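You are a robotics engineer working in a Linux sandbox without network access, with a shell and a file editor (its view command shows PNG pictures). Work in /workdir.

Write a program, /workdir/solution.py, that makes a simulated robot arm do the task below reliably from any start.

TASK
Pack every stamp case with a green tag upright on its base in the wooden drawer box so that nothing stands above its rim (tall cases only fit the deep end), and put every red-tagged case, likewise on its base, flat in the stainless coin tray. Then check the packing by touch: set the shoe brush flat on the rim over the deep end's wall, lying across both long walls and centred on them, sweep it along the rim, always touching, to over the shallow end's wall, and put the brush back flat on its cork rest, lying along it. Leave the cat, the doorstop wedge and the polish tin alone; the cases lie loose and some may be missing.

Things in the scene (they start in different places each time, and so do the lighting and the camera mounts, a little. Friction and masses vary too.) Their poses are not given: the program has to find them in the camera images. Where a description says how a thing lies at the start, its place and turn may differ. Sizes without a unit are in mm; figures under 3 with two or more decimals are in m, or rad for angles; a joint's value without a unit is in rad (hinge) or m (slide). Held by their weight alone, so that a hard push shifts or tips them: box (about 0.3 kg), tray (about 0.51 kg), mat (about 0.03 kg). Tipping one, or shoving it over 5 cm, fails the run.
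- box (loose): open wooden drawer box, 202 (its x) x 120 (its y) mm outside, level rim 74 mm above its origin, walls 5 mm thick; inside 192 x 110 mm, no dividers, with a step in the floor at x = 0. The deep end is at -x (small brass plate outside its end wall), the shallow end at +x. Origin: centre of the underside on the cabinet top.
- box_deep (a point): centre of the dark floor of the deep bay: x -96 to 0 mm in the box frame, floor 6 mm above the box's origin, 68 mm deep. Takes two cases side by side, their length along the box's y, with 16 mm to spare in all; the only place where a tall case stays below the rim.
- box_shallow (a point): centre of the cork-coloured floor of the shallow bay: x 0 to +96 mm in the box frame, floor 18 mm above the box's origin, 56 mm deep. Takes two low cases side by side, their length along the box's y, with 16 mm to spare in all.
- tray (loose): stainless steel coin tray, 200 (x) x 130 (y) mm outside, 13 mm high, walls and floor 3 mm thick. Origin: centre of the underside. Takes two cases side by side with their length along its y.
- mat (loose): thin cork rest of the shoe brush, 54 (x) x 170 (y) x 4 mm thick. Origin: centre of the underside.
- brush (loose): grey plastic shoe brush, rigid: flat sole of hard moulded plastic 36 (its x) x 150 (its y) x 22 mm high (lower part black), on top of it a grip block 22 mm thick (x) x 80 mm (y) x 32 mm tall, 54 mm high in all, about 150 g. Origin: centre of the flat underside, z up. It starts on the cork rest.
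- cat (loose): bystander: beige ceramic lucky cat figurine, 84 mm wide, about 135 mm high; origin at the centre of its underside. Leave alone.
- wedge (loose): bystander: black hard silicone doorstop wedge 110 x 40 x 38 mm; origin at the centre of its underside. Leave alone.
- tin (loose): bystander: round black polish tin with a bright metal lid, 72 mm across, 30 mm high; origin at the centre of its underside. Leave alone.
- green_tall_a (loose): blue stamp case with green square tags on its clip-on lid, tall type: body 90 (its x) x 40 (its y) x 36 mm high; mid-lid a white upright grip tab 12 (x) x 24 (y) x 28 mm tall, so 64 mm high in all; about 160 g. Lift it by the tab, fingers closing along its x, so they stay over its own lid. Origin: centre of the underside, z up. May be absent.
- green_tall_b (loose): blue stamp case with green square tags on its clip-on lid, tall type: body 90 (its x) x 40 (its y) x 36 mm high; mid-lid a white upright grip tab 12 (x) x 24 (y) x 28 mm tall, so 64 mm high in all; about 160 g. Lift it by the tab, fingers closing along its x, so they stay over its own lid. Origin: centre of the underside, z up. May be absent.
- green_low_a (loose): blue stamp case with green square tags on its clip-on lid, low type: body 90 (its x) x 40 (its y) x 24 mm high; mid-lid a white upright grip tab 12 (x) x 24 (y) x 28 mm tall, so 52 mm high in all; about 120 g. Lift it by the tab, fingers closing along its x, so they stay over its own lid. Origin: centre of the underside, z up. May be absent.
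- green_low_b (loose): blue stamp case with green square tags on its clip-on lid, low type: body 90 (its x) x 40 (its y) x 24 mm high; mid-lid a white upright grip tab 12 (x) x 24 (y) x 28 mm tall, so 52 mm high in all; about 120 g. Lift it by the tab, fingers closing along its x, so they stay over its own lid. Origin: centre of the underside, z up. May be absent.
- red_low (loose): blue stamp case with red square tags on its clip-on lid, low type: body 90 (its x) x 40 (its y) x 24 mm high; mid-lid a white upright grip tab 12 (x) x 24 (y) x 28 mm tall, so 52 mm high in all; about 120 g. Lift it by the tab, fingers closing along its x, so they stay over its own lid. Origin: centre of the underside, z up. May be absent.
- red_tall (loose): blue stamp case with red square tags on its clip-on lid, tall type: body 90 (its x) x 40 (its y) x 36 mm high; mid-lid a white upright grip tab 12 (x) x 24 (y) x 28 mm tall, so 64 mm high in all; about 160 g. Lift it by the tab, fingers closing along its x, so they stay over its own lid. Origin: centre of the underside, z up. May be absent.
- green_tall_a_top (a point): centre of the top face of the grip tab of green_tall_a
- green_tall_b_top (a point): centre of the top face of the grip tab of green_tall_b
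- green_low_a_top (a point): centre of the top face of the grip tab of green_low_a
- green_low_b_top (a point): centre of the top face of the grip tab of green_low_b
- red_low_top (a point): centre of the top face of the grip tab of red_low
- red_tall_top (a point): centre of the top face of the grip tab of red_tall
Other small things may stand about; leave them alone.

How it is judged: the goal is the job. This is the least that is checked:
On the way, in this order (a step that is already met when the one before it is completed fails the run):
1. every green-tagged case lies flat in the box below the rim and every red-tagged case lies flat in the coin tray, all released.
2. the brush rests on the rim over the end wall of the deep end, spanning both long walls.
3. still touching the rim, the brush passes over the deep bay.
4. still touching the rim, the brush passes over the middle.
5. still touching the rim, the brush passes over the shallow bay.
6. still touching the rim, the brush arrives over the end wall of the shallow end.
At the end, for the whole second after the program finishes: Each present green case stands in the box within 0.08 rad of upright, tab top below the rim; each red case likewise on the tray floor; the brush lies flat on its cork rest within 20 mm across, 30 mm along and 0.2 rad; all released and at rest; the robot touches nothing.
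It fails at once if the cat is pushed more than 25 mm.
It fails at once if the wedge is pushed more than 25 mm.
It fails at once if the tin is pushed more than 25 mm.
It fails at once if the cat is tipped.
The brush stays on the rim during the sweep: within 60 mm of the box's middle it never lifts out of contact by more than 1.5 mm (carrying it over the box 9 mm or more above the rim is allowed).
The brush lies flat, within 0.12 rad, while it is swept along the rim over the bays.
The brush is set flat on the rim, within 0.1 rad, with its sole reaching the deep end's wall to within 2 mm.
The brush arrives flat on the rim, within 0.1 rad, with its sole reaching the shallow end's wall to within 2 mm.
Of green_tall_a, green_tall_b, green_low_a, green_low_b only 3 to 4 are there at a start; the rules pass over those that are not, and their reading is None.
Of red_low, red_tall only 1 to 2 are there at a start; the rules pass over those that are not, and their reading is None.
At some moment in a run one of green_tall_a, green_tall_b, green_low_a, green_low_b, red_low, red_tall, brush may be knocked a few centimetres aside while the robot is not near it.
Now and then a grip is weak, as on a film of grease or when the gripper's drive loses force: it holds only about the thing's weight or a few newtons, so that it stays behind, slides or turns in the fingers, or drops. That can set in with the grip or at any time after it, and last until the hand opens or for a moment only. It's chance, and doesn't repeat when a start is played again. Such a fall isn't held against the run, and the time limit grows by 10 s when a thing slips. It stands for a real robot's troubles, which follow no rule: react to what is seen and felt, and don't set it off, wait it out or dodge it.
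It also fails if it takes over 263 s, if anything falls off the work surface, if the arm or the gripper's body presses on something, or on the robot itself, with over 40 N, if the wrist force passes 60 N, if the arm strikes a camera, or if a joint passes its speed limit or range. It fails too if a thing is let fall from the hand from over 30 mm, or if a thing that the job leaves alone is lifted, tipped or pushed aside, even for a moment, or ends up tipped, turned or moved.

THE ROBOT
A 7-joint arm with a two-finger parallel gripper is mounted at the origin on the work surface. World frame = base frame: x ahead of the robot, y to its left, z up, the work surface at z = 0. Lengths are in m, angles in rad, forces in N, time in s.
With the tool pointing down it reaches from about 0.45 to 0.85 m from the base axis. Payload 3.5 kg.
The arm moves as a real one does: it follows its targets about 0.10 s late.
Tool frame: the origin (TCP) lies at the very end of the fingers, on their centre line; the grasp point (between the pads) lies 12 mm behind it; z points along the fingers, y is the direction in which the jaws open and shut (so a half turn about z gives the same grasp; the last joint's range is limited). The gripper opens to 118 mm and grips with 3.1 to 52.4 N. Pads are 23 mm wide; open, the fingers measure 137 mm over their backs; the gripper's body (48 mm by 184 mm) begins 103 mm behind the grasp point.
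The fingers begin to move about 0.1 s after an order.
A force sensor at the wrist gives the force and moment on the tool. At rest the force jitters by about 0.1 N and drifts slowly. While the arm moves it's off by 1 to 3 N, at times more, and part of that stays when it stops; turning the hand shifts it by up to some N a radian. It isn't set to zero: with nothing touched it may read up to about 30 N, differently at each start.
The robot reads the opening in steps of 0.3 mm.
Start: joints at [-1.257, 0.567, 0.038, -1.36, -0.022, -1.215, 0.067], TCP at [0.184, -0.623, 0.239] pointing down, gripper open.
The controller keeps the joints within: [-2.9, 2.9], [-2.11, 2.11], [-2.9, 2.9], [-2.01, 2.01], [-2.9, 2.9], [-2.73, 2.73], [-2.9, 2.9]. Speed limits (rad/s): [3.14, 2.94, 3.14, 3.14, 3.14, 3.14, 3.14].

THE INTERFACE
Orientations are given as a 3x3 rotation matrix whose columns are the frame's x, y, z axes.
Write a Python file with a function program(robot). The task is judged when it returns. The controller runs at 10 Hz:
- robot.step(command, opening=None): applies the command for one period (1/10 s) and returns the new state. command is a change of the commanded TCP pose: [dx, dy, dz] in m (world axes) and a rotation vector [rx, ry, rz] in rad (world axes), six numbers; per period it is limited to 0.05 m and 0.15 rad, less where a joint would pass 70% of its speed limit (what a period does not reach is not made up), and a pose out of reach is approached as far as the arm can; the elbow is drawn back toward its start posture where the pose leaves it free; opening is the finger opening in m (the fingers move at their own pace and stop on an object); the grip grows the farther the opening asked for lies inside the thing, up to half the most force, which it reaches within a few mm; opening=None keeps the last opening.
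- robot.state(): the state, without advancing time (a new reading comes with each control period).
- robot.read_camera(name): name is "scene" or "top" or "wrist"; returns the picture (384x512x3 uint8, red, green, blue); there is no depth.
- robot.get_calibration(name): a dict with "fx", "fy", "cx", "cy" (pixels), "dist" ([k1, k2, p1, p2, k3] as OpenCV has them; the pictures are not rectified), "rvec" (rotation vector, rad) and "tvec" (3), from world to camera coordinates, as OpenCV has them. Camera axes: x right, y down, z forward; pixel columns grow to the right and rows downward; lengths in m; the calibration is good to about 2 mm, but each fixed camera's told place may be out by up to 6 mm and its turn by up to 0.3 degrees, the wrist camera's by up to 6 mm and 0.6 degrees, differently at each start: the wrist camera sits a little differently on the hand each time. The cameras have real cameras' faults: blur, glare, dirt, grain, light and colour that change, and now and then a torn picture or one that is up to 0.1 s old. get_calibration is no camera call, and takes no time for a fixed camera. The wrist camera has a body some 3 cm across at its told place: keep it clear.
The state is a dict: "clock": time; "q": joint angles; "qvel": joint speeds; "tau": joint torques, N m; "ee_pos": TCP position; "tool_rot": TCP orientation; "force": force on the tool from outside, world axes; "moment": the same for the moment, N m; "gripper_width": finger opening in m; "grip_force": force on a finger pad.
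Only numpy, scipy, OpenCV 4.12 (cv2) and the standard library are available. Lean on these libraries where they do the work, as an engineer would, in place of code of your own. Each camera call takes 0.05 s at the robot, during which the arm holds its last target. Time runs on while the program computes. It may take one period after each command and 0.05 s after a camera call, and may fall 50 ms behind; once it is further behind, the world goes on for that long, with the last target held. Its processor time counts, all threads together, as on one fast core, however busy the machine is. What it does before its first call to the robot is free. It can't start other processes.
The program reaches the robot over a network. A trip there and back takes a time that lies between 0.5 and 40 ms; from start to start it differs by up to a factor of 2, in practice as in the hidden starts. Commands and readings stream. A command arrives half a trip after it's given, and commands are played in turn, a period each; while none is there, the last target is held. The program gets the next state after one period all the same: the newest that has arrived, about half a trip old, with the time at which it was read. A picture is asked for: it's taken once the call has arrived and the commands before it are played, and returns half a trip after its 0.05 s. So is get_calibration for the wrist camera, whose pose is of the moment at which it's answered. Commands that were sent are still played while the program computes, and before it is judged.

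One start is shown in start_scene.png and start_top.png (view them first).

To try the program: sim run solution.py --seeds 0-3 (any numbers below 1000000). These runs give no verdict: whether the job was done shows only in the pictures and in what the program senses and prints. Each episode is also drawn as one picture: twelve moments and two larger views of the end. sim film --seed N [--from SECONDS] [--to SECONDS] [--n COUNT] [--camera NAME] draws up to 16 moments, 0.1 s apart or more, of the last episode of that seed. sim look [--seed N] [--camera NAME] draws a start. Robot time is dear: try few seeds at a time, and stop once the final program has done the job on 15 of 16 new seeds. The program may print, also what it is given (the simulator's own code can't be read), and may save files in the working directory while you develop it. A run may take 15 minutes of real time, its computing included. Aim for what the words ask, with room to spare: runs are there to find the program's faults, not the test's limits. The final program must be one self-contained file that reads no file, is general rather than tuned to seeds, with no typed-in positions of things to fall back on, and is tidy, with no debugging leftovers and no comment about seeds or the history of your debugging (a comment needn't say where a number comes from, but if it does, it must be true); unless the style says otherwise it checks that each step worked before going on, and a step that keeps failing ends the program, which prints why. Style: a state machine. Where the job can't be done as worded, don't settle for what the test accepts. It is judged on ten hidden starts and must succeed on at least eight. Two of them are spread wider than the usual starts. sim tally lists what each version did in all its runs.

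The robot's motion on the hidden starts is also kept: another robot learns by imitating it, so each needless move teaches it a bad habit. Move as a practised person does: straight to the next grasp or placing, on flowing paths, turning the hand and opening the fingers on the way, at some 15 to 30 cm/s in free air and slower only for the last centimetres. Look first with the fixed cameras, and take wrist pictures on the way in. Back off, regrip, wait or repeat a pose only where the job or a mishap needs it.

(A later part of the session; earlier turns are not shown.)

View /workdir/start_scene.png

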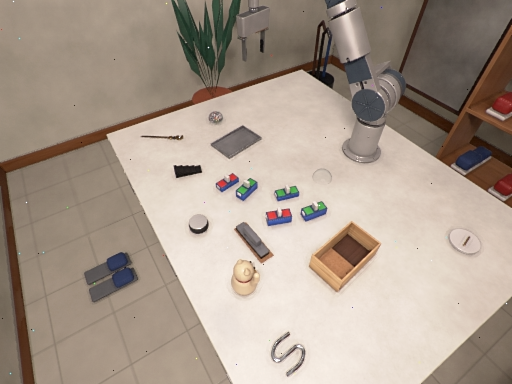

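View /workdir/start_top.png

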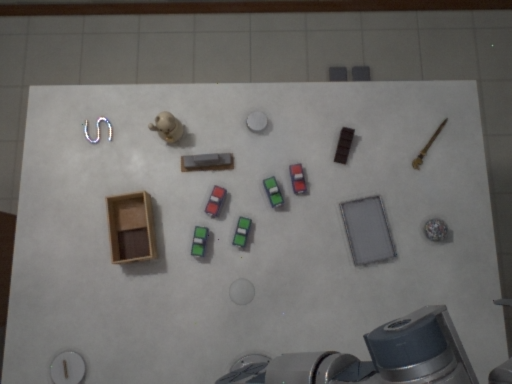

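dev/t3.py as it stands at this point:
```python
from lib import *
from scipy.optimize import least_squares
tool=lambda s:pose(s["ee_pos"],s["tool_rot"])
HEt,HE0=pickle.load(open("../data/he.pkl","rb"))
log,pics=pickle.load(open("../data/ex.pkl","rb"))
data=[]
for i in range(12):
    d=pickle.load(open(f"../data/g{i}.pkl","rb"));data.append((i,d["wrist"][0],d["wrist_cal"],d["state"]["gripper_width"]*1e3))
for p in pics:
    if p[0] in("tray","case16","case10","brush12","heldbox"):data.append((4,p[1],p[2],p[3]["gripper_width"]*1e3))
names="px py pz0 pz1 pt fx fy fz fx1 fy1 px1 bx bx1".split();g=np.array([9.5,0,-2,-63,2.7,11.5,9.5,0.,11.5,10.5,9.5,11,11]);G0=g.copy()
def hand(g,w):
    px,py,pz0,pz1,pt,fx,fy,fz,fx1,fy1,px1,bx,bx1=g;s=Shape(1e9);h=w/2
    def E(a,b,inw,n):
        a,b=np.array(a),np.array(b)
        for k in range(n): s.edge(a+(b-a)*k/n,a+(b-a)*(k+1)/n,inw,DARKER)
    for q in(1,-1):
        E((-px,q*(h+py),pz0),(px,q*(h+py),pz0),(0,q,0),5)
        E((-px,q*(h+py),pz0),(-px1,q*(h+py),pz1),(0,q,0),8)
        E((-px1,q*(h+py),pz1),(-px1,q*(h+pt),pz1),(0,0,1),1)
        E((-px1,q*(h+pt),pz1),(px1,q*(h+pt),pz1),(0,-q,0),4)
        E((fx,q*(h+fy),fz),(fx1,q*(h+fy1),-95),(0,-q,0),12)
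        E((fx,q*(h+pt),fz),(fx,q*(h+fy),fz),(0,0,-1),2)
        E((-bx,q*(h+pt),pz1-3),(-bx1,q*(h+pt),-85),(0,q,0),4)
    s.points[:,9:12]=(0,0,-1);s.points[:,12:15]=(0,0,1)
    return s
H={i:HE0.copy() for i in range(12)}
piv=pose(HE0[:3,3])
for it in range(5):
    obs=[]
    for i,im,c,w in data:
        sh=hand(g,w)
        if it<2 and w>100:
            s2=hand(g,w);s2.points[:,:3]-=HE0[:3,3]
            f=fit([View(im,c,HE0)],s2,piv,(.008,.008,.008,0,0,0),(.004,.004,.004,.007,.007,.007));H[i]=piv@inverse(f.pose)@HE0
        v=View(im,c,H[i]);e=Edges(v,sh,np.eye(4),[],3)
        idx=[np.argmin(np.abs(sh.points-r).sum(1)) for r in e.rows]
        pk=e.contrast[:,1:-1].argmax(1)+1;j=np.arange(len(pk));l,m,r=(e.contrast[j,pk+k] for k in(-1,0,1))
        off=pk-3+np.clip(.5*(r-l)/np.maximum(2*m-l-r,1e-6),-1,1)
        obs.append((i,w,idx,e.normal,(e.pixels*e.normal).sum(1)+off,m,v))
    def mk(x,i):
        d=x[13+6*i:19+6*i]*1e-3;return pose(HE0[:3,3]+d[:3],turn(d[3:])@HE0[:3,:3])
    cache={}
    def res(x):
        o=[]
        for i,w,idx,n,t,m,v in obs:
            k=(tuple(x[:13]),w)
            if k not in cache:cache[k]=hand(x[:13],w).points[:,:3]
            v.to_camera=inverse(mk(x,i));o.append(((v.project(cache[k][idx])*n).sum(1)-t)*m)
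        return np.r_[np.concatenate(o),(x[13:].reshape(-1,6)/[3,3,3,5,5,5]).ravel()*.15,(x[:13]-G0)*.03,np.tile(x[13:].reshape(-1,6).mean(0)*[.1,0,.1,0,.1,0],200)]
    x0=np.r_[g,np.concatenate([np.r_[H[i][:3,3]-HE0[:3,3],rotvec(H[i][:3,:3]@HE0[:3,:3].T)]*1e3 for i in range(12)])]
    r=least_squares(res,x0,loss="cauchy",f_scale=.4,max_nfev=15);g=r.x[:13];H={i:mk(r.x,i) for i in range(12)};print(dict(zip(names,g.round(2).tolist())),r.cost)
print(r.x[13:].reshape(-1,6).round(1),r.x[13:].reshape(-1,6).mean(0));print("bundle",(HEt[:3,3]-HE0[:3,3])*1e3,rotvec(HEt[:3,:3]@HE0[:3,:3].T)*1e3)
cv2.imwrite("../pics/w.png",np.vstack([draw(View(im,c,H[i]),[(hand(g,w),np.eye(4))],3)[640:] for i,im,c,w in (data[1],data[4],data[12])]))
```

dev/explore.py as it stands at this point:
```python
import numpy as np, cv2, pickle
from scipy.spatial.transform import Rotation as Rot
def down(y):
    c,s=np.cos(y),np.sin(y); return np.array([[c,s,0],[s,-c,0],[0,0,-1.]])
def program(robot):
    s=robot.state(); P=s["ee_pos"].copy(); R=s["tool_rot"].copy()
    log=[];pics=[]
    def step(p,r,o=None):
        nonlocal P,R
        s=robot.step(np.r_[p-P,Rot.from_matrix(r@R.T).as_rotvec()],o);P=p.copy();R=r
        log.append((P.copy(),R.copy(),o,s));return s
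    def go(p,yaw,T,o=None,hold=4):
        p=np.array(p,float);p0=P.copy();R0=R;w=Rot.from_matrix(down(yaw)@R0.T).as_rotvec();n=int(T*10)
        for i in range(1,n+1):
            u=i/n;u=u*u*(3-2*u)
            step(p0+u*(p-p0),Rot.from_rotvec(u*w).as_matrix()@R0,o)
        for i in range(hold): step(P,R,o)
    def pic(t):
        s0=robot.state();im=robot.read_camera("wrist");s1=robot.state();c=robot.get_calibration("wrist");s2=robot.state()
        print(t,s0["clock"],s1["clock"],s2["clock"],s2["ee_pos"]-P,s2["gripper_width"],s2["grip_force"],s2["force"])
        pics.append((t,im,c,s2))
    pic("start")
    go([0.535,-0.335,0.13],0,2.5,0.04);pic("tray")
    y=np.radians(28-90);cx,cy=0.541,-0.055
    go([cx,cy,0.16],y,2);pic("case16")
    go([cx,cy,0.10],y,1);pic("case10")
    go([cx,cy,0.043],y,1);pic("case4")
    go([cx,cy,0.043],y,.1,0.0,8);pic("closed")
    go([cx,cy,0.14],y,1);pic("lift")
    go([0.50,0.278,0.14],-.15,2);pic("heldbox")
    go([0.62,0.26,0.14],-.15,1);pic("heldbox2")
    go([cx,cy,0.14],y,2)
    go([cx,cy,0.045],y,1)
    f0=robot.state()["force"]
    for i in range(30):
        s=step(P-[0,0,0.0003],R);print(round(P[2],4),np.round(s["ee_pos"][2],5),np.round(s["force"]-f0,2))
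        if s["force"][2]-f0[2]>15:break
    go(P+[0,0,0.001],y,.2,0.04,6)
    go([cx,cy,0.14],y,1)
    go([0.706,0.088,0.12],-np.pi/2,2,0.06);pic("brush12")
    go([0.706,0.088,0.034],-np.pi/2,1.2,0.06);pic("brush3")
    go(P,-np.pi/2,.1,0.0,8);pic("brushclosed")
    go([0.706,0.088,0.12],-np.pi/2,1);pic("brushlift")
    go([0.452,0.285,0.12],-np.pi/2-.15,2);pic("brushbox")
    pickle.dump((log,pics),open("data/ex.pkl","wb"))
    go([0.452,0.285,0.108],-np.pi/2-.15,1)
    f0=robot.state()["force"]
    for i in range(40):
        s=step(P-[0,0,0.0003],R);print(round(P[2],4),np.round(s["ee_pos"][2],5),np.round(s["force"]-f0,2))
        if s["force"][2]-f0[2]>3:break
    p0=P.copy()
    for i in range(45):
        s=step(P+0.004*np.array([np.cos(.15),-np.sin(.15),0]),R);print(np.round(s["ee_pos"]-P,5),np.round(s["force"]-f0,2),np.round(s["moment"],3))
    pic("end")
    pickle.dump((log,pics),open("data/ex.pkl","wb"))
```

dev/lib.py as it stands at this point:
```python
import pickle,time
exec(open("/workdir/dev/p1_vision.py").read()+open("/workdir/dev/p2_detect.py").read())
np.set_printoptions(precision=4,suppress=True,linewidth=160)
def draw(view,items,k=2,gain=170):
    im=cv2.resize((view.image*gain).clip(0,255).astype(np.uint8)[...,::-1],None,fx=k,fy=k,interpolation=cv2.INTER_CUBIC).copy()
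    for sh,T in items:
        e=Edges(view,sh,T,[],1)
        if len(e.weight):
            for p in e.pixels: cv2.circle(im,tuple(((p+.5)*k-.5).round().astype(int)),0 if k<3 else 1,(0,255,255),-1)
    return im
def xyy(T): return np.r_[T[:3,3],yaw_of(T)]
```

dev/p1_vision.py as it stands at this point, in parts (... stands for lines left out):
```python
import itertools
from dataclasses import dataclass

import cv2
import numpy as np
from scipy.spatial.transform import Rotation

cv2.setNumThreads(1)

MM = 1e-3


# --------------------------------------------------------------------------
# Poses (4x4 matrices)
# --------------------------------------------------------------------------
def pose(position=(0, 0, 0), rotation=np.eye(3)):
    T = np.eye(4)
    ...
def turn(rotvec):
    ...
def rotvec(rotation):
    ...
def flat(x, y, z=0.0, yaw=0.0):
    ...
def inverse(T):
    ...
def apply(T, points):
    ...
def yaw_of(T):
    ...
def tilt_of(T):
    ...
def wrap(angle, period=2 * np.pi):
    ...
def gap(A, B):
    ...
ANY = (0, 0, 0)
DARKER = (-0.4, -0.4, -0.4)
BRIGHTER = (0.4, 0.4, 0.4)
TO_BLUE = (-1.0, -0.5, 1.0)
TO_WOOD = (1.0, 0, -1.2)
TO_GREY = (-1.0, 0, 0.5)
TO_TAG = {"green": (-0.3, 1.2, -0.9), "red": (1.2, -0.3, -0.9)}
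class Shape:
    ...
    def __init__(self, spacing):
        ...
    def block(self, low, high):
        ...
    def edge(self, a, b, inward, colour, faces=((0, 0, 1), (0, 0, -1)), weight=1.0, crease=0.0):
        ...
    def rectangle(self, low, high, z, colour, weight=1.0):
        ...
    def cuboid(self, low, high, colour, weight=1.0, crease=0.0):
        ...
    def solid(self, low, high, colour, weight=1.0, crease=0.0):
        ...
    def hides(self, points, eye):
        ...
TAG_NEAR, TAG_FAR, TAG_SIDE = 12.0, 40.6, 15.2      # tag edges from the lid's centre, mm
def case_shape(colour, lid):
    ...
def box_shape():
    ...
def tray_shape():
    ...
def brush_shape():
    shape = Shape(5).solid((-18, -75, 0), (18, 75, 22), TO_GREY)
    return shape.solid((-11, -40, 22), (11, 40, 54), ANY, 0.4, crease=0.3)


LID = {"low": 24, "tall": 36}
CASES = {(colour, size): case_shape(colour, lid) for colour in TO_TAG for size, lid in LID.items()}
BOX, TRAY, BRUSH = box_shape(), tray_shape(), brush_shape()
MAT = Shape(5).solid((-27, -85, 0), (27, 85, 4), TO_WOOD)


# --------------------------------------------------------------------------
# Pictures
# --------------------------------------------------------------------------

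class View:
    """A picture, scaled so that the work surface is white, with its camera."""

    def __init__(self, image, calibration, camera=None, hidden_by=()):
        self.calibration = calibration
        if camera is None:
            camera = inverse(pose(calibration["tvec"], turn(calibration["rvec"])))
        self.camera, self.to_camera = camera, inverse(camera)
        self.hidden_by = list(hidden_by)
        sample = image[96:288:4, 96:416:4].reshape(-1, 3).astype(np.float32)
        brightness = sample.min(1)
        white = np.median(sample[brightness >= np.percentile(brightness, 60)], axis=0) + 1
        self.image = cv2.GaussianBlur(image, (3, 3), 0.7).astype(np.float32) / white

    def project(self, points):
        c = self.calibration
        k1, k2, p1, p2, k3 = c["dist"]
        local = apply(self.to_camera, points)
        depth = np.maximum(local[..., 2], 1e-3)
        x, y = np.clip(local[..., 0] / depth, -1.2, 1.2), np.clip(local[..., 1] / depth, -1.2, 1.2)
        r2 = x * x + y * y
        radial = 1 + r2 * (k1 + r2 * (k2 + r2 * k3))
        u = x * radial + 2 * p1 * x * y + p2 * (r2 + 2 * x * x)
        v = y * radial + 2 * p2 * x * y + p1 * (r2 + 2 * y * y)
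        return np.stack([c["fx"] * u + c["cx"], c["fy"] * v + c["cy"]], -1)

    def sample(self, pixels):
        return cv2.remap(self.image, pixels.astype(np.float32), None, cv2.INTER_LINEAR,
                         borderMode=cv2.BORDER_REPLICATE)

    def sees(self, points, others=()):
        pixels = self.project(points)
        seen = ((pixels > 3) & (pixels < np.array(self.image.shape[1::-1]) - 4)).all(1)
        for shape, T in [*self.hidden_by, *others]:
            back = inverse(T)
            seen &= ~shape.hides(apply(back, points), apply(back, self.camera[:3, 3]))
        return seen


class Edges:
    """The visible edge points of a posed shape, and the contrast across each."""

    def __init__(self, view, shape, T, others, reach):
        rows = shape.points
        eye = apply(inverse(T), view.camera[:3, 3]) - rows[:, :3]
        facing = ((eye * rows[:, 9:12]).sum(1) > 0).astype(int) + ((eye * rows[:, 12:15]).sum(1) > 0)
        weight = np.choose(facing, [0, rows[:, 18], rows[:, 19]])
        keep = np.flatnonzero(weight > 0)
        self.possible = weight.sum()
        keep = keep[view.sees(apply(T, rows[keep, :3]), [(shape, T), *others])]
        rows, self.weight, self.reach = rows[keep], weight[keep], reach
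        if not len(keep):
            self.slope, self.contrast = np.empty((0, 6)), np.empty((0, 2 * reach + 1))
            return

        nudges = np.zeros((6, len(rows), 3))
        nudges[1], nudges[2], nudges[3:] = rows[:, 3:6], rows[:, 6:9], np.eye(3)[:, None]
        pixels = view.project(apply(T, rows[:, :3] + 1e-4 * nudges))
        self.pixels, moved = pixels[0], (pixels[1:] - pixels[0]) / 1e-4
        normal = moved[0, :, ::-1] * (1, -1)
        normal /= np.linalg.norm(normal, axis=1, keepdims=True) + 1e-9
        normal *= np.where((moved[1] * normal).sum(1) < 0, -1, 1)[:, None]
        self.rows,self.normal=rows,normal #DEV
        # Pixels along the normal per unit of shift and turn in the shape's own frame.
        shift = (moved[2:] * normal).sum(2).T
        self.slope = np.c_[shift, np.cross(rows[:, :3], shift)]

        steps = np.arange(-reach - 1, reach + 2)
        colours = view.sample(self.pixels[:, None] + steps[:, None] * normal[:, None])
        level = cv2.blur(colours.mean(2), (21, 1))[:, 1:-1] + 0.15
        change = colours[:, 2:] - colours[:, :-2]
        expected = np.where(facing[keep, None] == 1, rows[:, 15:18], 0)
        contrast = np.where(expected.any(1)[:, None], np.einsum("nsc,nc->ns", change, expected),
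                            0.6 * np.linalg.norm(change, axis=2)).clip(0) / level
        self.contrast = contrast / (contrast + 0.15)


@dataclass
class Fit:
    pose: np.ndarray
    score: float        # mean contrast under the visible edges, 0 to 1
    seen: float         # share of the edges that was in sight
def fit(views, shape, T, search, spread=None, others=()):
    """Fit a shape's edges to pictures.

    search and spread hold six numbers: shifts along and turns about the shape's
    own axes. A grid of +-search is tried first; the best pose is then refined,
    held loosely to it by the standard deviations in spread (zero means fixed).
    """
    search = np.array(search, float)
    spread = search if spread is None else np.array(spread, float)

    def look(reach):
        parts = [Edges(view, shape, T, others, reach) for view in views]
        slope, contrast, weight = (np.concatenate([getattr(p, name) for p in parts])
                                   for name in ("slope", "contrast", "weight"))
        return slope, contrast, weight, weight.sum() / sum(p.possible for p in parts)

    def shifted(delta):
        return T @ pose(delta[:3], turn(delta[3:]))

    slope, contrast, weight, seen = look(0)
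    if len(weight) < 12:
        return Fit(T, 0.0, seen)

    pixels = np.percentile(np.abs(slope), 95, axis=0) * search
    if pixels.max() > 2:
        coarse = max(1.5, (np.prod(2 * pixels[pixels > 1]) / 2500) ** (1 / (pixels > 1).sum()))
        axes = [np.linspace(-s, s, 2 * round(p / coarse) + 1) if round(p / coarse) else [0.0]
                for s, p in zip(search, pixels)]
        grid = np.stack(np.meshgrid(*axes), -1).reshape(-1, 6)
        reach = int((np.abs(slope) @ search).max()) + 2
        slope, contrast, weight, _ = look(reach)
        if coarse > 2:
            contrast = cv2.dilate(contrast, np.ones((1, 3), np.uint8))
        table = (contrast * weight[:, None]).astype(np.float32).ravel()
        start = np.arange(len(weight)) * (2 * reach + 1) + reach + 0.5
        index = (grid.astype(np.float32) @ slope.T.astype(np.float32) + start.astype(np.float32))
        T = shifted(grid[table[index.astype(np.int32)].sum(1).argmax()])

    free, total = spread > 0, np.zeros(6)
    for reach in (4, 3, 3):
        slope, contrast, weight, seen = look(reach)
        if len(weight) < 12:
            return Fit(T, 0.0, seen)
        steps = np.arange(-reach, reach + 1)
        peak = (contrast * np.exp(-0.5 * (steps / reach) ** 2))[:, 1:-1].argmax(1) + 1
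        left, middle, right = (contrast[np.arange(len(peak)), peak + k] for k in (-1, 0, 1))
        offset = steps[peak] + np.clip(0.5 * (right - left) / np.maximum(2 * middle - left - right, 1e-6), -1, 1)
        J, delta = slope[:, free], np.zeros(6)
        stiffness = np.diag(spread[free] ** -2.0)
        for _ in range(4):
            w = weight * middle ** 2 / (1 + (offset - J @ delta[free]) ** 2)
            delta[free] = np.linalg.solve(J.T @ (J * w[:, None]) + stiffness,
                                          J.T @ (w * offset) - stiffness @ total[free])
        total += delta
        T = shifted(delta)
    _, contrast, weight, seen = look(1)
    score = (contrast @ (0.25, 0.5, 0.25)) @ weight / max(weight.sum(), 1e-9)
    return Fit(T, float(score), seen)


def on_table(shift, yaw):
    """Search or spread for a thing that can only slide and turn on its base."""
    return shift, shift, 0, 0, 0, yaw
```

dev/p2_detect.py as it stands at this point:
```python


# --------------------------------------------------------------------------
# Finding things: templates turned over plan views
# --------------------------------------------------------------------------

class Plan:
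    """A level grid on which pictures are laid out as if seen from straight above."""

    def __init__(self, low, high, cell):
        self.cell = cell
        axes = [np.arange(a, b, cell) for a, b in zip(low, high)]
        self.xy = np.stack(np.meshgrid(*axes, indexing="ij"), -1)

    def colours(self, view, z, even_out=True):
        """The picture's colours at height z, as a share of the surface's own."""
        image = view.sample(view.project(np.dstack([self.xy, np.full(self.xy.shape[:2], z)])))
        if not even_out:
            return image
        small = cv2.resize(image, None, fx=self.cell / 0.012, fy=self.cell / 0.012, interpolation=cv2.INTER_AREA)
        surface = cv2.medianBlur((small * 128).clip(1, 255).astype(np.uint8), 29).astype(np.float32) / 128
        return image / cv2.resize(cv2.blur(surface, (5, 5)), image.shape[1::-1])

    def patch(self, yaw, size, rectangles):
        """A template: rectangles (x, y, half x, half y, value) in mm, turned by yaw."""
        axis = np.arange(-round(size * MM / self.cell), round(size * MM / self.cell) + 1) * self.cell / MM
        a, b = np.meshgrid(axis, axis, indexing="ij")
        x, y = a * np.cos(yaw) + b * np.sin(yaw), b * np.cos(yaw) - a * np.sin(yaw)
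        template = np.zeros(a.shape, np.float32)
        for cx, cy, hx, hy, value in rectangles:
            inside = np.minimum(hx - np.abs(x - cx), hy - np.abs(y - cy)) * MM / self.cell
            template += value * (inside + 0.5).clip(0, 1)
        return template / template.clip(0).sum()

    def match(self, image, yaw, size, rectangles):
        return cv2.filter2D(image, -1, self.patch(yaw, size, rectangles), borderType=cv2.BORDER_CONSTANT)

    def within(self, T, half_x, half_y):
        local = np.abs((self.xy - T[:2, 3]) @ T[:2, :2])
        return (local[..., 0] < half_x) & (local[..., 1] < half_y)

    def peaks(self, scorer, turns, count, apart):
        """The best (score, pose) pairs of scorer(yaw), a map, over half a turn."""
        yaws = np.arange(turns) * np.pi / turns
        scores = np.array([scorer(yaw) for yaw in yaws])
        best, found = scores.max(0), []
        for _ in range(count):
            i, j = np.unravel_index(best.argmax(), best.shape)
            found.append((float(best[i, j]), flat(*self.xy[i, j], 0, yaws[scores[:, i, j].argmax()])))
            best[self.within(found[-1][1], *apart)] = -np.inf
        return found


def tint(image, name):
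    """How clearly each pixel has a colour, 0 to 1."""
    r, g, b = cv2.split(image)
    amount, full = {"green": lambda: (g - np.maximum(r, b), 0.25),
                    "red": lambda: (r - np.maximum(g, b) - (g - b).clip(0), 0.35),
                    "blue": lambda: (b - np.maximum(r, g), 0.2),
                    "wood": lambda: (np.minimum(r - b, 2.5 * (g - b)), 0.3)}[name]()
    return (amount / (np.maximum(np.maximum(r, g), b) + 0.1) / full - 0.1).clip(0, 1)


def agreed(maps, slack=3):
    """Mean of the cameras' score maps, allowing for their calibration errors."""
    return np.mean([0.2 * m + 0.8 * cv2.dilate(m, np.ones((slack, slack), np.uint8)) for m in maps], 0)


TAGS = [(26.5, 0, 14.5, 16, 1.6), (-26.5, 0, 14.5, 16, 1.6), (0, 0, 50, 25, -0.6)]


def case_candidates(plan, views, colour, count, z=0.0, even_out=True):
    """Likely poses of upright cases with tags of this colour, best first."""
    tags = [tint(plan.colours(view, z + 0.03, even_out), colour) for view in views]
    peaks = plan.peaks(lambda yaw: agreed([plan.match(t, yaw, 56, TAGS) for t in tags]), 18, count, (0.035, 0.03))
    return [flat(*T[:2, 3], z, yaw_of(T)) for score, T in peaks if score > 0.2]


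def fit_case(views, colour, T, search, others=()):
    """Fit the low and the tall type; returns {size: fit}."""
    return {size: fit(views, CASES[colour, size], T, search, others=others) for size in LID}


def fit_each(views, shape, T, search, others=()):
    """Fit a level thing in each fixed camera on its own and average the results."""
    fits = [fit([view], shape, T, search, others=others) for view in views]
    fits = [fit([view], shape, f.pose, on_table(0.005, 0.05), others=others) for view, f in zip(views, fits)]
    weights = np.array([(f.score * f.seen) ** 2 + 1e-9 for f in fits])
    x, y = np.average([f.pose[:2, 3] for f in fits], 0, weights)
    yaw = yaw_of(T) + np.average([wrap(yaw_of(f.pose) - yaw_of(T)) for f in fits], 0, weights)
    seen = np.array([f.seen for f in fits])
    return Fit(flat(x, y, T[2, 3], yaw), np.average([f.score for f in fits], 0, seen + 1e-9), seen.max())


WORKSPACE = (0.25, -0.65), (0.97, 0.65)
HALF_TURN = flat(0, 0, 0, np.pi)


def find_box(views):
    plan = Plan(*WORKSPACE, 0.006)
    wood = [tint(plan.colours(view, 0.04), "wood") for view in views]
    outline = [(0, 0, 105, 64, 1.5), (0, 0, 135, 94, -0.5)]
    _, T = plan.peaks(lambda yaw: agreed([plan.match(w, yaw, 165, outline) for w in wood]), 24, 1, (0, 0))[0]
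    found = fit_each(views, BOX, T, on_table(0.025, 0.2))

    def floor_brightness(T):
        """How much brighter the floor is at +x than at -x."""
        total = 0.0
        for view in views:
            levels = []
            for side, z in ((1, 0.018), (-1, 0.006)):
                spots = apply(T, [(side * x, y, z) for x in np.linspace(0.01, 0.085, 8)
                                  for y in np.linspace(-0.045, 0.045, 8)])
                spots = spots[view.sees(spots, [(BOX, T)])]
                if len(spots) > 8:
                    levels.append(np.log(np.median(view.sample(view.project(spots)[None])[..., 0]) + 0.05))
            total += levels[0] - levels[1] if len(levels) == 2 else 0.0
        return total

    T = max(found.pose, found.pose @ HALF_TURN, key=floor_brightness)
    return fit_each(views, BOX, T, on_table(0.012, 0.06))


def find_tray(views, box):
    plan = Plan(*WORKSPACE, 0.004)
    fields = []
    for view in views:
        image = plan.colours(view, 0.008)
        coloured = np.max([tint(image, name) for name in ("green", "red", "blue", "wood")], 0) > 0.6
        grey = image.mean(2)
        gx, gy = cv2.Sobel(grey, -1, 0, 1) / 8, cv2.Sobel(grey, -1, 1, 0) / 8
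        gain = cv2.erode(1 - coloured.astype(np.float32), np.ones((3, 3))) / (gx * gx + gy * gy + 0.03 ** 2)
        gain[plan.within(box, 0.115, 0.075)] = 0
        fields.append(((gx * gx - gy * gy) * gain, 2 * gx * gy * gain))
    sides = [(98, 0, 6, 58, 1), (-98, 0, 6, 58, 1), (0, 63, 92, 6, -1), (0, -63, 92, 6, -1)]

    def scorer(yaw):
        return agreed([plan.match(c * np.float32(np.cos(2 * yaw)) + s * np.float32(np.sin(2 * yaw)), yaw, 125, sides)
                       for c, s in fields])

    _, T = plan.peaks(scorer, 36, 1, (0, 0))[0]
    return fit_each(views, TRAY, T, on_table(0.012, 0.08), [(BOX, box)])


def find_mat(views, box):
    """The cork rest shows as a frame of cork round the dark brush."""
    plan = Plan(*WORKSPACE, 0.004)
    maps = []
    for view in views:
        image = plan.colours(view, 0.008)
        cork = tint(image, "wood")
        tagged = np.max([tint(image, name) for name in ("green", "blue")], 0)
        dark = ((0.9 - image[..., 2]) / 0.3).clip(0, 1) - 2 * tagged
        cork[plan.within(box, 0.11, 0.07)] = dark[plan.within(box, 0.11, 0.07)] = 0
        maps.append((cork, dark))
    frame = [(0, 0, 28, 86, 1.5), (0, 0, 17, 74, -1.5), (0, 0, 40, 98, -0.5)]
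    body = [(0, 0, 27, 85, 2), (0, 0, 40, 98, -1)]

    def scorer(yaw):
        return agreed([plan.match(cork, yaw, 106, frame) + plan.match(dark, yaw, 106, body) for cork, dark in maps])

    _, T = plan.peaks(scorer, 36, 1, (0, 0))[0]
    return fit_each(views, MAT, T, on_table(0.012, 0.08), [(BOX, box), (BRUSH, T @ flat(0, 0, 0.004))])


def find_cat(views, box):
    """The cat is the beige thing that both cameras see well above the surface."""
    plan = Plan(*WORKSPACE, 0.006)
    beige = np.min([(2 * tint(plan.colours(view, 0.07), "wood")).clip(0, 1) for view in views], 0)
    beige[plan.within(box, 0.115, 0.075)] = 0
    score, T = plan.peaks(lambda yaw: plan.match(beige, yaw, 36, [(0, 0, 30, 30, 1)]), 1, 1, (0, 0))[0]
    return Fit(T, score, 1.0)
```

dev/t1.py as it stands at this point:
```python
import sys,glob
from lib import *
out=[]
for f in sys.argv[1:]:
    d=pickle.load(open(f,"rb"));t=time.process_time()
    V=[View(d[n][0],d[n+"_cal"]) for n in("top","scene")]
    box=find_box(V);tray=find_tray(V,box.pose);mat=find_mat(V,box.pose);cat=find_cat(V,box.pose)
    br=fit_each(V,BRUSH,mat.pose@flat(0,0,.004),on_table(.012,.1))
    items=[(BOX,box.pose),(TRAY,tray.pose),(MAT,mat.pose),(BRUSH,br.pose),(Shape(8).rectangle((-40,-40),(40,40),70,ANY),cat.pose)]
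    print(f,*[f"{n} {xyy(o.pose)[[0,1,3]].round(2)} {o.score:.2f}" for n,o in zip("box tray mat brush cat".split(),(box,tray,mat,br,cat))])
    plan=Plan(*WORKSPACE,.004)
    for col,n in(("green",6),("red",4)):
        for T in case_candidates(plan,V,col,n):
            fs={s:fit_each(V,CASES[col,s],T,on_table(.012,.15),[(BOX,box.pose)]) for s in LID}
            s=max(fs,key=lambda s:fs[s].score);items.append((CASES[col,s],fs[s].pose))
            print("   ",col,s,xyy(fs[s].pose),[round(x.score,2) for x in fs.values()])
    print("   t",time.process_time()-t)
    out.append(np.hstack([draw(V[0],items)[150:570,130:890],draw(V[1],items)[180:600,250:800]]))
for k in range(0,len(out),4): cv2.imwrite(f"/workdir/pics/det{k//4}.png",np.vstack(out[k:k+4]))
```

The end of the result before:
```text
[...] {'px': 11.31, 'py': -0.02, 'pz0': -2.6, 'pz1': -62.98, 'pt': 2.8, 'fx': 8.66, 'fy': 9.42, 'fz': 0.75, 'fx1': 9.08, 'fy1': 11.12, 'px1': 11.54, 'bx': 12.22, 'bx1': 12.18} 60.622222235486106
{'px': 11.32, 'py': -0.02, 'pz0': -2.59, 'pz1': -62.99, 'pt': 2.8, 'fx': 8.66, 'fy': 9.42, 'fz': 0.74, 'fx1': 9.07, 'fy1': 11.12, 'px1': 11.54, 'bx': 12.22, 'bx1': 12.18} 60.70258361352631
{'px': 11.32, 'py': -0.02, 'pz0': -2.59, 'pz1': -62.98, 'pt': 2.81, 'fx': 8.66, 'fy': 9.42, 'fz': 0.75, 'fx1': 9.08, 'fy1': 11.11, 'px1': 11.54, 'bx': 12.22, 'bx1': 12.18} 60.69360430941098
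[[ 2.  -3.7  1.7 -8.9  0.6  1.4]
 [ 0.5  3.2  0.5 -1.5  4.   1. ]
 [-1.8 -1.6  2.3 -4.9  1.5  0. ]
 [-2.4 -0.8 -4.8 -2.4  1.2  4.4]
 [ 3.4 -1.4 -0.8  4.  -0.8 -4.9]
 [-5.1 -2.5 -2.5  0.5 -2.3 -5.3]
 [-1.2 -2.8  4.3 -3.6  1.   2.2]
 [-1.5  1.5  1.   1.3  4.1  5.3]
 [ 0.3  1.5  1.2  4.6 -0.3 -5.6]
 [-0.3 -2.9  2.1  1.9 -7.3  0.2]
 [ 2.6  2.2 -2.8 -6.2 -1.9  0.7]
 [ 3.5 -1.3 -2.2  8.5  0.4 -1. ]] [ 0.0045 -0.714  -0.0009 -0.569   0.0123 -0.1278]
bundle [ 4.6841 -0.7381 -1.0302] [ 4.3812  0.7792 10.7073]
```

```bash
cd /workdir; cat > dev/t4.py <<'E'
from lib import *
from scipy.optimize import least_squares
log,pics=pickle.load(open("../data/ex.pkl","rb"))
def fk(q,L):
    T=np.eye(4)
    for i,(ax,sg) in enumerate(zip("zyzyzyz",(1,1,1,-1,1,-1,1))):
        d={1:(0,0,L[0]),3:(L[4],0,L[1]),5:(L[5],0,L[2])}.get(i,(0,0,0))
        T=T@pose(d,turn(np.eye(3)["xyz".index(ax)]*q[i]*sg))
    return T@pose((L[6],0,L[3]))
S=[l[3] for l in log[::3]]
r=least_squares(lambda L:np.concatenate([fk(s["q"],L)[:3,3]-s["ee_pos"] for s in S]),[.34,.4,.4,.35,0,0,0]);print(r.x,np.abs(r.fun).max())
for s in S[::8]:print(s["q"],s["ee_pos"],np.hypot(*s["ee_pos"][:2]).round(3),round(np.arctan2(s["tool_rot"][1,0],s["tool_rot"][0,0]),2))
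E
cd dev; python3 t4.py; cd ..; python3 - <<'E'
s=open("dev/explore.py").read()
a=s.index('    pic("start")')
s=s[:a]+'''    go([0.5,-0.2,0.16],-1,2,0.05,0)
    go([0.706,0.088,0.12],-np.pi/2,2,0.05,0)
    go([0.706,0.088,0.034],-np.pi/2,1.2,0.05,2)
    for i in range(6):
        s=step(P,R,0.0);print(s["gripper_width"],s["grip_force"])
    go([0.706,0.088,0.12],-np.pi/2,1,hold=0)
    go([0.452,0.285,0.12],-np.pi/2-.15,2,hold=0)
    go([0.452,0.285,0.1035],-np.pi/2-.15,.6)
    f0=robot.state()["force"]
    for o in (19,20,21,21.3,21.6,21.8,22,22.2,22.4,22.8,22.2,22,21.8):
        print(o,[(round(s["gripper_width"]*1e3,2),round(s["grip_force"],2)) for s in [step(P,R,o*1e-3) for _ in range(3)]],(robot.state()["force"]-f0).round(1))
    for i in range(18):
        s=step(P+0.008*np.array([np.cos(.15),-np.sin(.15),-.02]),R);print(np.round(s["ee_pos"]-P,5),np.round(s["force"]-f0,2),round(s["grip_force"],2))
    go(P,-np.pi/2-.15,.1,0.05,3)
    go(P+[0,0,.07],-np.pi/2-.15,.6,hold=0)
    go([0.46,-0.05,0.12],0,2,hold=0)
    go([0.46,-0.05,0.03],0,1,hold=0)
    for i in range(12):
        s=step(P-[.008,0,0],R);print(P.round(3),s["ee_pos"].round(3),s["q"].round(2),s["tool_rot"][:,2].round(3))
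'''
open("dev/explore2.py","w").write(s)
E
sim run dev/explore2.py --seeds 2
```

```text
[ 0.3568  0.5442  0.399   0.4397 -0.0265  0.0119 -0.027 ] 0.03802482488151582
[-1.2572  0.5675  0.0386 -1.3606 -0.022  -1.2153  0.067 ] [ 0.1839 -0.6232  0.2377] 0.65 -1.28
[-0.6743  0.5993  0.2493 -1.6054 -0.1686 -0.9574 -0.3606] [ 0.5326 -0.3362  0.1315] 0.63 -0.01
[ 0.0361  0.4973 -0.1195 -1.7306  0.0696 -0.9064  0.9499] [ 0.5476 -0.0592  0.1597] 0.551 -1.06
[ 0.0198  0.6025 -0.0887 -1.8186  0.0737 -0.7232  0.9753] [ 0.541  -0.0554  0.0749] 0.544 -1.08
[ 0.0159  0.5622 -0.0845 -1.8021  0.0672 -0.7798  0.9801] [ 0.5404 -0.0549  0.101 ] 0.543 -1.08
[ 0.4122  0.49    0.1221 -1.7786 -0.0759 -0.8751  0.8313] [0.5044 0.2375 0.141 ] 0.557 -0.26
[ 0.3835  0.677   0.0909 -1.4282 -0.0668 -1.041   0.6563] [0.6198 0.2537 0.1403] 0.67 -0.17
[ 0.0738  0.531  -0.1668 -1.7547  0.1115 -0.8573  0.9404] [ 0.5421 -0.0553  0.1367] 0.545 -1.08
[ 0.0431  0.6608 -0.1238 -1.826   0.122  -0.661   0.9309] [ 0.5412 -0.0553  0.0435] 0.544 -1.08
[ 0.0496  0.5184 -0.1257 -1.7564  0.0785 -0.8714  0.9735] [ 0.5414 -0.0538  0.1406] 0.544 -1.08
[ 0.1998  0.7986 -0.0563 -1.2632  0.0437 -1.0835  1.7103] [0.7063 0.088  0.1194] 0.712 -1.57
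[ 0.1647  0.8755  0.0092 -1.3415 -0.0104 -0.9244  1.7479] [0.7061 0.0878 0.0348] 0.712 -1.57
[ 0.3683  0.626  -0.0218 -1.5964  0.0139 -0.9198  1.9804] [0.5863 0.1818 0.1218] 0.614 -1.64
[ 0.6752  0.5356 -0.0731 -1.8234  0.05   -0.7853  2.2985] [0.452  0.2845 0.109 ] 0.534 -1.72
[ 0.6724  0.544  -0.0695 -1.8286  0.0501 -0.7717  2.2977] [0.452  0.2847 0.1029] 0.534 -1.72
[ 0.5453  0.6317 -0.0336 -1.649   0.0315 -0.86    2.2223] [0.5353 0.2731 0.1026] 0.601 -1.72
seed 2: ran (22.22 s)
  peaks (forces smoothed over 0.04 s; joint_speed as a share of its limit): {'wrist_N': 13.76, 'joint_speed': 0.68}
  printed:
    0.050064 0.0
    0.04368 0.0
    0.022848 0.011717167728513833
    0.022175999999999998 25.749198496341705
    0.022175999999999998 25.75641095638275
    0.022175999999999998 25.75627952814102
    19 [(22.18, 25.75), (22.18, 25.76), (22.18, 25.76)] [-0.3 -0.2  0.4]
    20 [(22.18, 25.76), (22.18, 25.76), (22.18, 25.76)] [-0.2 -0.4  0.3]
    21 [(22.18, 25.76), (22.18, 25.76), (22.18, 25.76)] [-0.4 -0.3  0.3]
    21.3 [(21.84, 26.2), (21.84, 25.33), (21.84, 25.32)] [-0.   0.6 -0.4]
    21.6 [(21.84, 25.32), (21.84, 14.54), (21.84, 14.47)] [ 0.1  0.6 -0.6]
    21.8 [(21.84, 14.47), (21.84, 7.28), (21.84, 7.23)] [ 0.2  0.6 -0.8]
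    22 [(21.84, 7.23), (21.84, 0.55), (22.18, 0.41)] [ 0.   0.5 -1.2]
    22.2 [(22.18, 0.41), (22.18, 0.0), (22.18, 0.0)] [ 0.3  0.  -1.7]
    22.4 [(22.18, 0.0), (22.18, 0.0), (22.51, 0.0)] [ 0.2  0.  -1.7]
    22.8 [(22.51, 0.0), (22.85, 0.0), (22.85, 0.0)] [ 0.3  0.  -1.8]
    22.2 [(22.85, 0.0), (22.51, 0.0), (22.18, 0.0)] [ 0.4 -0.  -1.8]
    22 [(22.18, 0.0), (22.18, 0.01), (22.18, 0.35)] [-0.  -0.  -1.6]
    21.8 [(22.18, 0.44), (21.84, 7.18), (21.84, 7.24)] [ 0.1  0.1 -1.5]
    [-0.00751  0.0006   0.00102] [-1.29  1.06  3.7 ] 7.43
    [-1.306e-02  7.700e-04 -2.000e-05] [-3.5   0.56 11.07] 7.29
    [-0.01343  0.00087 -0.00032] [-3.21  0.56 11.59] 7.3
    [-0.01351  0.001   -0.00057] [-3.28  0.64 11.12] 7.31
    [-0.01376  0.00128 -0.00068] [-3.02  0.3  10.94] 7.32
    [-0.01398  0.00165 -0.00071] [-3.73  0.45 11.55] 7.34
    [-0.01386  0.00164 -0.00068] [-3.64  1.08 11.37] 7.33
    [-0.01386  0.00169 -0.00068] [-3.24  0.63 11.53] 7.33
    [-0.01384  0.00172 -0.0007 ] [-3.59  0.76 11.57] 7.33
    [-0.01381  0.00177 -0.00069] [-3.37  0.66 11.25] 7.33
    [-0.0138   0.00183 -0.00069] [-3.84  0.48 11.46] 7.33
    [-0.01377  0.00187 -0.00068] [-3.6   0.71 11.62] 7.33
    [-0.01375  0.00194 -0.00067] [-3.51  1.14 11.31] 7.33
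    [-0.01373  0.00197 -0.00068] [-3.52  0.79 11.79] 7.33
    [-0.01372  0.00204 -0.00068] [-3.5   0.82 11.66] 7.33
    [-0.01369  0.00209 -0.00068] [-3.6   0.36 11.88] 7.33
    [-0.01366  0.00214 -0.00067] [-3.42  0.68 11.46] 7.33
    [-0.01366  0.00219 -0.00067] [-3.12  0.85 11.8 ] 7.33
    [ 0.452 -0.05   0.03 ] [ 0.46  -0.05   0.031] [ 0.17  0.64 -0.29 -2.    0.33 -0.55 -0.36] [-0.  0. -1.]
    [ 0.444 -0.05   0.03 ] [ 0.457 -0.05   0.031] [ 0.19  0.65 -0.33 -2.    0.39 -0.55 -0.42] [ 0.006  0.002 -1.   ]
    [ 0.436 -0.05   0.03 ] [ 0.45  -0.051  0.031] [ 0.24  0.67 -0.41 -2.    0.48 -0.56 -0.5 ] [ 0.01  -0.002 -1.   ]
    [ 0.428 -0.05   0.03 ] [ 0.441 -0.051  0.031] [ 0.29  0.69 -0.49 -2.    0.58 -0.58 -0.6 ] [ 0.008 -0.002 -1.   ]
    [ 0.42 -0.05  0.03] [ 0.433 -0.051  0.031] [ 0.35  0.72 -0.58 -2.    0.68 -0.61 -0.69] [ 0.007 -0.002 -1.   ]
    [ 0.412 -0.05   0.03 ] [ 0.425 -0.051  0.031] [ 0.4   0.76 -0.67 -2.    0.79 -0.65 -0.8 ] [ 0.006 -0.002 -1.   ]
    [ 0.404 -0.05   0.03 ] [ 0.416 -0.051  0.031] [ 0.45  0.82 -0.78 -2.    0.91 -0.71 -0.91] [ 0.005 -0.001 -1.   ]
    [ 0.396 -0.05   0.03 ] [ 0.407 -0.05   0.031] [ 0.51  0.9  -0.91 -2.01  1.04 -0.8  -1.04] [ 0.003  0.003 -1.   ]
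    [ 0.388 -0.05   0.03 ] [ 0.398 -0.049  0.031] [ 0.57  1.04 -1.09 -2.01  1.21 -0.97 -1.18] [-0.     0.011 -1.   ]
    [ 0.38 -0.05  0.03] [ 0.391 -0.054  0.031] [ 0.6   1.22 -1.28 -2.01  1.34 -1.18 -1.3 ] [-0.007  0.    -1.   ]
    [ 0.372 -0.05   0.03 ] [ 0.386 -0.057  0.029] [ 0.6   1.36 -1.41 -2.01  1.42 -1.33 -1.36] [-0.019 -0.014 -1.   ]
    [ 0.364 -0.05   0.03 ] [ 0.384 -0.058  0.029] [ 0.59  1.41 -1.46 -2.01  1.44 -1.39 -1.38] [-0.028 -0.018 -0.999]
seed 2 drawn, picture: /workdir/pics/film_15_2.png
1 run
```

```bash
cd /workdir/dev; python3 - <<'E'
s=open("p1_vision.py").read()
s='''"""Pack the stamp cases, check the packing with the shoe brush, put the brush back.

The fixed cameras find everything roughly. On the way in to each grasp or placing
one wrist picture is taken, and the known shapes are fitted to its edges. The job
itself is a state machine, see State and Job at the end of the file.
"""

import enum
import itertools
from collections import Counter
from dataclasses import dataclass

import cv2
import numpy as np
from scipy import fft
from scipy.spatial.transform import Rotation
'''+s[s.index("\ncv2.setNumThreads"):]
s=s.replace("image[96:288:4, 96:416:4]","image[::6, ::6]").replace("percentile(brightness, 60)","percentile(brightness, 70)")
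s=s.replace('''

LID = {''','''

def hand_shape(opening):
    """The gripper in the tool frame, with the finger edges that the wrist camera sees."""
    shape, h = Shape(3).block((-24, -92, -160), (24, 92, -101)), opening / MM / 2
    faces = (0, 0, -1), (0, 0, 1)
    for side in (1, -1):
        y0, y1 = sorted((side * (h - 1), side * (h + 12)))
        shape.block((-13, y0, -110), (13, y1, 2))
        for a, b, inward in (((-10.1, h, -2.6), (12.5, h, -2.6), (0, 1, 0)),
                             ((-10.1, h, -2.6), (-10.3, h, -63), (0, 1, 0)),
                             ((-10.3, h + 2.8, -63), (12.7, h + 2.8, -63), (0, -1, 0)),
                             ((-11, h + 2.8, -66), (-11, h + 2.8, -85), (0, 1, 0)),
                             ((9.9, h + 9.4, 0.7), (10.3, h + 11.1, -95), (0, -1, 0)),
                             ((9.9, h + 2.8, 0.7), (9.9, h + 9.4, 0.7), (0, 0, -1))):
            mirror = np.array([1, side, 1])
            shape.edge(a * mirror, b * mirror, inward * mirror, DARKER, faces)
    return shape


LID = {''')
s=s.replace('''        rows, self.weight, self.reach = rows[keep], weight[keep], reach
''','''        rows, self.weight = rows[keep], weight[keep]
        self.lengthwise = np.abs(rows[:, 3]) > 0.5
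''')
s=s.replace('''        slope, contrast, weight = (np.concatenate([getattr(p, name) for p in parts])
                                   for name in ("slope", "contrast", "weight"))
        return slope, contrast, weight, weight.sum() / sum(p.possible for p in parts)
''','''        return [np.concatenate([getattr(p, name) for p in parts])
                for name in ("slope", "contrast", "weight", "lengthwise")]
''')
s=s.replace("slope, contrast, weight, seen = look(","slope, contrast, weight, _ = look(").replace("Fit(T, 0.0, seen)","Fit(T, 0.0, 0.0)")
s=s.replace('''    _, contrast, weight, seen = look(1)
    score = (contrast @ (0.25, 0.5, 0.25)) @ weight / max(weight.sum(), 1e-9)
    return Fit(T, float(score), seen)
''','''    # Edges of both directions must match, or a pose that has slid along would pass.
    _, contrast, weight, lengthwise = look(1)
    match = contrast @ (0.25, 0.5, 0.25) * weight
    score = np.prod([match[part].sum() / (weight[part].sum() + 0.5) for part in (lengthwise, ~lengthwise)]) ** 0.5
    return Fit(T, float(score), float(weight.sum()))
''')
s=s.replace("        self.possible = weight.sum()\n","").replace("# share of the edges that was in sight","# summed weight of the edge points in sight")
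s=s.replace("def on_table(","def sliding(")
open("p1_vision.py","w").write(s)

s=open("p2_detect.py").read().replace("on_table(","sliding(")
s=s.replace('''        axes = [np.arange(a, b, cell) for a, b in zip(low, high)]
''','''        self.size = [fft.next_fast_len(round((b - a) / cell), real=True) for a, b in zip(low, high)]
        axes = [a + cell * np.arange(n) for a, n in zip(low, self.size)]
''')
a=s.index("    def patch(");b=s.index("    def within(")
s=s[:a]+'''    def template(self, yaw, rectangles):
        """Spectrum of rectangles (x, y, half x, half y, value) in mm, turned by yaw."""
        radius = max(np.hypot(abs(x) + hx, abs(y) + hy) for x, y, hx, hy, _ in rectangles)
        cells = np.arange(-round(radius * MM / self.cell), round(radius * MM / self.cell) + 1)
        a, b = np.meshgrid(cells * self.cell / MM, cells * self.cell / MM, indexing="ij")
        x, y = a * np.cos(yaw) + b * np.sin(yaw), b * np.cos(yaw) - a * np.sin(yaw)
        patch = np.zeros(a.shape)
        for cx, cy, hx, hy, value in rectangles:
            inside = np.minimum(hx - np.abs(x - cx), hy - np.abs(y - cy)) * MM / self.cell
            patch += value * (inside + 0.5).clip(0, 1)
        whole = np.zeros(self.size, np.float32)
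        whole[np.ix_(cells, cells)] = patch / patch.clip(0).sum()
        return fft.rfft2(whole).conj()

    def agreed(self, spectra):
        """Mean of the cameras' score maps, allowing for their calibration errors."""
        maps = [fft.irfft2(spectrum, self.size) for spectrum in spectra]
        return np.mean([0.2 * m + 0.8 * cv2.dilate(m, np.ones((3, 3), np.uint8)) for m in maps], 0)

'''+s[b:]
a=s.index("def agreed(maps");b=s.index("def fit_each(")
s=s[:a]+'''def case_candidates(plan, views, colour, count, even_out=True):
    """Likely poses of upright cases with tags of this colour, best first."""
    tags = [fft.rfft2(tint(plan.colours(view, 0.03, even_out), colour)) for view in views]
    half = [(26.5, 0, 14.5, 15.5, 1.6), (25, 0, 25, 25, -0.6)]

    def scorer(yaw):
        one = plan.template(yaw, half)
        return np.minimum(plan.agreed([t * one for t in tags]), plan.agreed([t * one.conj() for t in tags]))

    return [T for score, T in plan.peaks(scorer, 16, count, (0.06, 0.035)) if score > 0.12]


'''+s[b:]
s=s.replace('''    fits = [fit([view], shape, f.pose, sliding(0.005, 0.05), others=others) for view, f in zip(views, fits)]
''','')
s=s.replace("(f.score * f.seen) ** 2","f.score ** 2 * f.seen")
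s=s.replace('''wood = [tint(plan.colours(view, 0.04), "wood") for view in views]''','''wood = np.array([fft.rfft2(tint(plan.colours(view, 0.04), "wood")) for view in views])''')
s=s.replace("agreed([plan.match(w, yaw, 165, outline) for w in wood])","plan.agreed(wood * plan.template(yaw, outline))")
s=s.replace("fields.append(((gx * gx - gy * gy) * gain, 2 * gx * gy * gain))","fields.append(fft.rfft2([(gx * gx - gy * gy) * gain, 2 * gx * gy * gain]))")
a=s.index("        return agreed([plan.match(c *");b=s.index("    _, T = plan.peaks(scorer, 36, 1, (0, 0))[0]\n    return fit_each(views, TRAY")
s=s[:a]+'''        template, c, s = plan.template(yaw, sides), float(np.cos(2 * yaw)), float(np.sin(2 * yaw))
        return plan.agreed([(c * straight + s * slanted) * template for straight, slanted in fields])

'''+s[b:]
s=s.replace("maps.append((cork, dark))","maps.append(fft.rfft2([cork, dark]))")
s=s.replace("        return agreed([plan.match(cork, yaw, 106, frame) + plan.match(dark, yaw, 106, body) for cork, dark in maps])","        a, b = plan.template(yaw, frame), plan.template(yaw, body)\n        return plan.agreed([cork * a + dark * b for cork, dark in maps])")
s=s.replace("plan.match(beige, yaw, 36, [(0, 0, 30, 30, 1)])","cv2.blur(beige, (11, 11))")
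s=s.replace("def find_tray(views, box):\n","def find_tray(views, box):\n    \"\"\"The tray is a colourless rectangle of edges.\"\"\"\n")
s+='''

def find_cases(views, colour, most, box):
    """Upright cases on the work surface, as (fit, size) pairs."""
    found = []
    for T in case_candidates(Plan(*WORKSPACE, 0.005), views, colour, most):
        fits = {size: fit_each(views, CASES[colour, size], T, sliding(0.012, 0.15), [(BOX, box)]) for size in LID}
        size = max(fits, key=lambda s: fits[s].score)
        if fits[size].score > 0.3:
            found.append((fits[size], size))
    return found
'''
open("p2_detect.py","w").write(s)
E
cat > t1.py <<'E'
import sys,glob
from lib import *
out=[]
for f in sys.argv[1:]:
    d=pickle.load(open(f,"rb"));t=time.process_time()
    V=[View(np.median(d[n],0).astype(np.uint8),d[n+"_cal"]) for n in("top","scene")]
    box=find_box(V);tray=find_tray(V,box.pose);mat=find_mat(V,box.pose);cat=find_cat(V,box.pose)
    br=fit_each(V,BRUSH,mat.pose@flat(0,0,.004),sliding(.012,.1))
    items=[(BOX,box.pose),(TRAY,tray.pose),(MAT,mat.pose),(BRUSH,br.pose),(Shape(8).rectangle((-40,-40),(40,40),70,ANY),cat.pose)]
    print(f,*[f"{n} {xyy(o.pose)[[0,1,3]].round(2)} {o.score:.2f}" for n,o in zip("box tray mat brush cat".split(),(box,tray,mat,br,cat))])
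    for col,n in(("green",6),("red",4)):
        cs=find_cases(V,col,n,box.pose);items+=[(CASES[col,s],f.pose) for f,s in cs]
        print("   ",col,[(s,round(float(f.score),2)) for f,s in cs],end="")
    print("   t",round(time.process_time()-t,2))
    out.append(np.hstack([draw(V[0],items)[150:570,130:890],draw(V[1],items)[180:600,250:800]]))
for k in range(0,len(out),4): cv2.imwrite(f"/workdir/pics/det{k//4}.png",np.vstack(out[k:k+4]))
E
OMP_NUM_THREADS=1 python3 t1.py ../data/g{0..11}.pkl
```

```text
../data/g0.pkl box [ 0.49  0.33 -0.19] 0.53 tray [ 0.63 -0.27  0.09] 0.49 mat [0.67 0.06 0.09] 0.31 brush [0.67 0.06 0.1 ] 0.34 cat [0.79 0.18 0.  ] 0.76
    green [('low', 0.54), ('tall', 0.54), ('tall', 0.35), ('tall', 0.48)]    red [('tall', 0.55)]   t 1.01
../data/g1.pkl box [ 0.43 -0.38  0.18] 0.54 tray [ 0.6   0.4  -0.03] 0.57 mat [ 0.7  -0.08  3.11] 0.50 brush [ 0.7  -0.08  3.06] 0.46 cat [0.74 0.26 0.  ] 0.90
    green [('tall', 0.57), ('low', 0.56), ('low', 0.55), ('tall', 0.53)]    red [('tall', 0.56), ('low', 0.52)]   t 0.95
../data/g2.pkl box [ 0.48 -0.36  0.04] 0.51 tray [0.48 0.32 3.01] 0.55 mat [ 0.69  0.09 -0.02] 0.45 brush [ 0.69  0.09 -0.01] 0.32 cat [0.76 0.24 0.  ] 0.84
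    green [('low', 0.56), ('low', 0.56), ('tall', 0.54), ('low', 0.31)]    red [('low', 0.54)]   t 0.98
../data/g3.pkl box [ 0.59  0.32 -0.17] 0.54 tray [ 0.58 -0.41  3.02] 0.56 mat [ 0.66  0.1  -0.02] 0.47 brush [0.67 0.11 0.05] 0.41 cat [0.79 0.26 0.  ] 0.68
    green [('tall', 0.52), ('tall', 0.55), ('tall', 0.53), ('tall', 0.5), ('tall', 0.32)]    red [('tall', 0.52), ('low', 0.53), ('tall', 0.33)]   t 1.07
../data/g4.pkl box [ 0.54  0.27 -0.17] 0.56 tray [ 0.54 -0.33  2.96] 0.57 mat [ 0.71  0.09 -0.02] 0.49 brush [0.71 0.09 0.03] 0.39 cat [0.77 0.26 0.  ] 0.91
    green [('low', 0.55), ('tall', 0.55), ('tall', 0.57), ('low', 0.56), ('tall', 0.33)]    red [('tall', 0.54), ('low', 0.54)]   t 0.86
../data/g5.pkl box [ 0.42 -0.39 -0.09] 0.50 tray [0.44 0.28 2.97] 0.53 mat [ 0.66  0.1  -0.01] 0.44 brush [ 0.67  0.1  -0.02] 0.42 cat [0.77 0.21 0.  ] 0.81
    green [('low', 0.57), ('tall', 0.57), ('low', 0.56), ('tall', 0.57), ('tall', 0.3)]    red [('low', 0.53), ('tall', 0.56)]   t 0.85
../data/g6.pkl box [ 0.52  0.23 -0.04] 0.53 tray [ 0.63 -0.28  3.08] 0.50 mat [0.57 0.01 3.03] 0.43 brush [0.58 0.01 3.04] 0.41 cat [0.69 0.26 0.  ] 0.84
    green [('low', 0.57), ('tall', 0.56), ('tall', 0.55), ('tall', 0.54), ('tall', 0.31)]    red [('tall', 0.55)]   t 0.88
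../data/g7.pkl box [ 0.57 -0.29 -0.11] 0.56 tray [0.51 0.36 0.13] 0.55 mat [ 0.65 -0.04  3.08] 0.42 brush [ 0.65 -0.04 -3.14] 0.42 cat [0.78 0.21 0.  ] 0.81
    green [('tall', 0.58), ('tall', 0.59), ('low', 0.57)]    red [('tall', 0.55)]   t 0.86
../data/g8.pkl box [0.37 0.36 0.11] 0.52 tray [ 0.53 -0.34  3.09] 0.52 mat [0.68 0.07 3.07] 0.40 brush [0.68 0.08 3.05] 0.42 cat [0.71 0.24 0.  ] 0.90
    green [('low', 0.59), ('tall', 0.55), ('tall', 0.56), ('tall', 0.35), ('low', 0.48), ('tall', 0.34)]    red [('tall', 0.56), ('low', 0.53)]   t 0.96
../data/g9.pkl box [ 0.48 -0.35  0.11] 0.51 tray [0.55 0.35 0.17] 0.44 mat [ 0.71 -0.01  3.02] 0.41 brush [ 0.71 -0.    2.99] 0.41 cat [0.71 0.2  0.  ] 0.60
    green [('low', 0.57), ('low', 0.56), ('tall', 0.58), ('tall', 0.58), ('tall', 0.37)]    red [('low', 0.54), ('tall', 0.51)]   t 0.86
../data/g10.pkl box [ 0.49  0.31 -0.14] 0.55 tray [ 0.45 -0.31  0.13] 0.53 mat [ 0.7  -0.01  0.01] 0.44 brush [ 0.7  -0.   -0.03] 0.43 cat [0.71 0.25 0.  ] 0.74
    green [('low', 0.57), ('low', 0.54), ('tall', 0.55), ('tall', 0.34)]    red [('tall', 0.55)]   t 0.76
../data/g11.pkl box [ 0.46  0.4  -0.18] 0.52 tray [ 0.39 -0.32  3.01] 0.38 mat [ 0.65 -0.1   0.04] 0.40 brush [ 0.65 -0.1   0.07] 0.41 cat [0.71 0.21 0.  ] 0.30
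    green [('tall', 0.5), ('low', 0.48), ('tall', 0.42), ('low', 0.41)]    red [('low', 0.48), ('tall', 0.41)]   t 0.78
```

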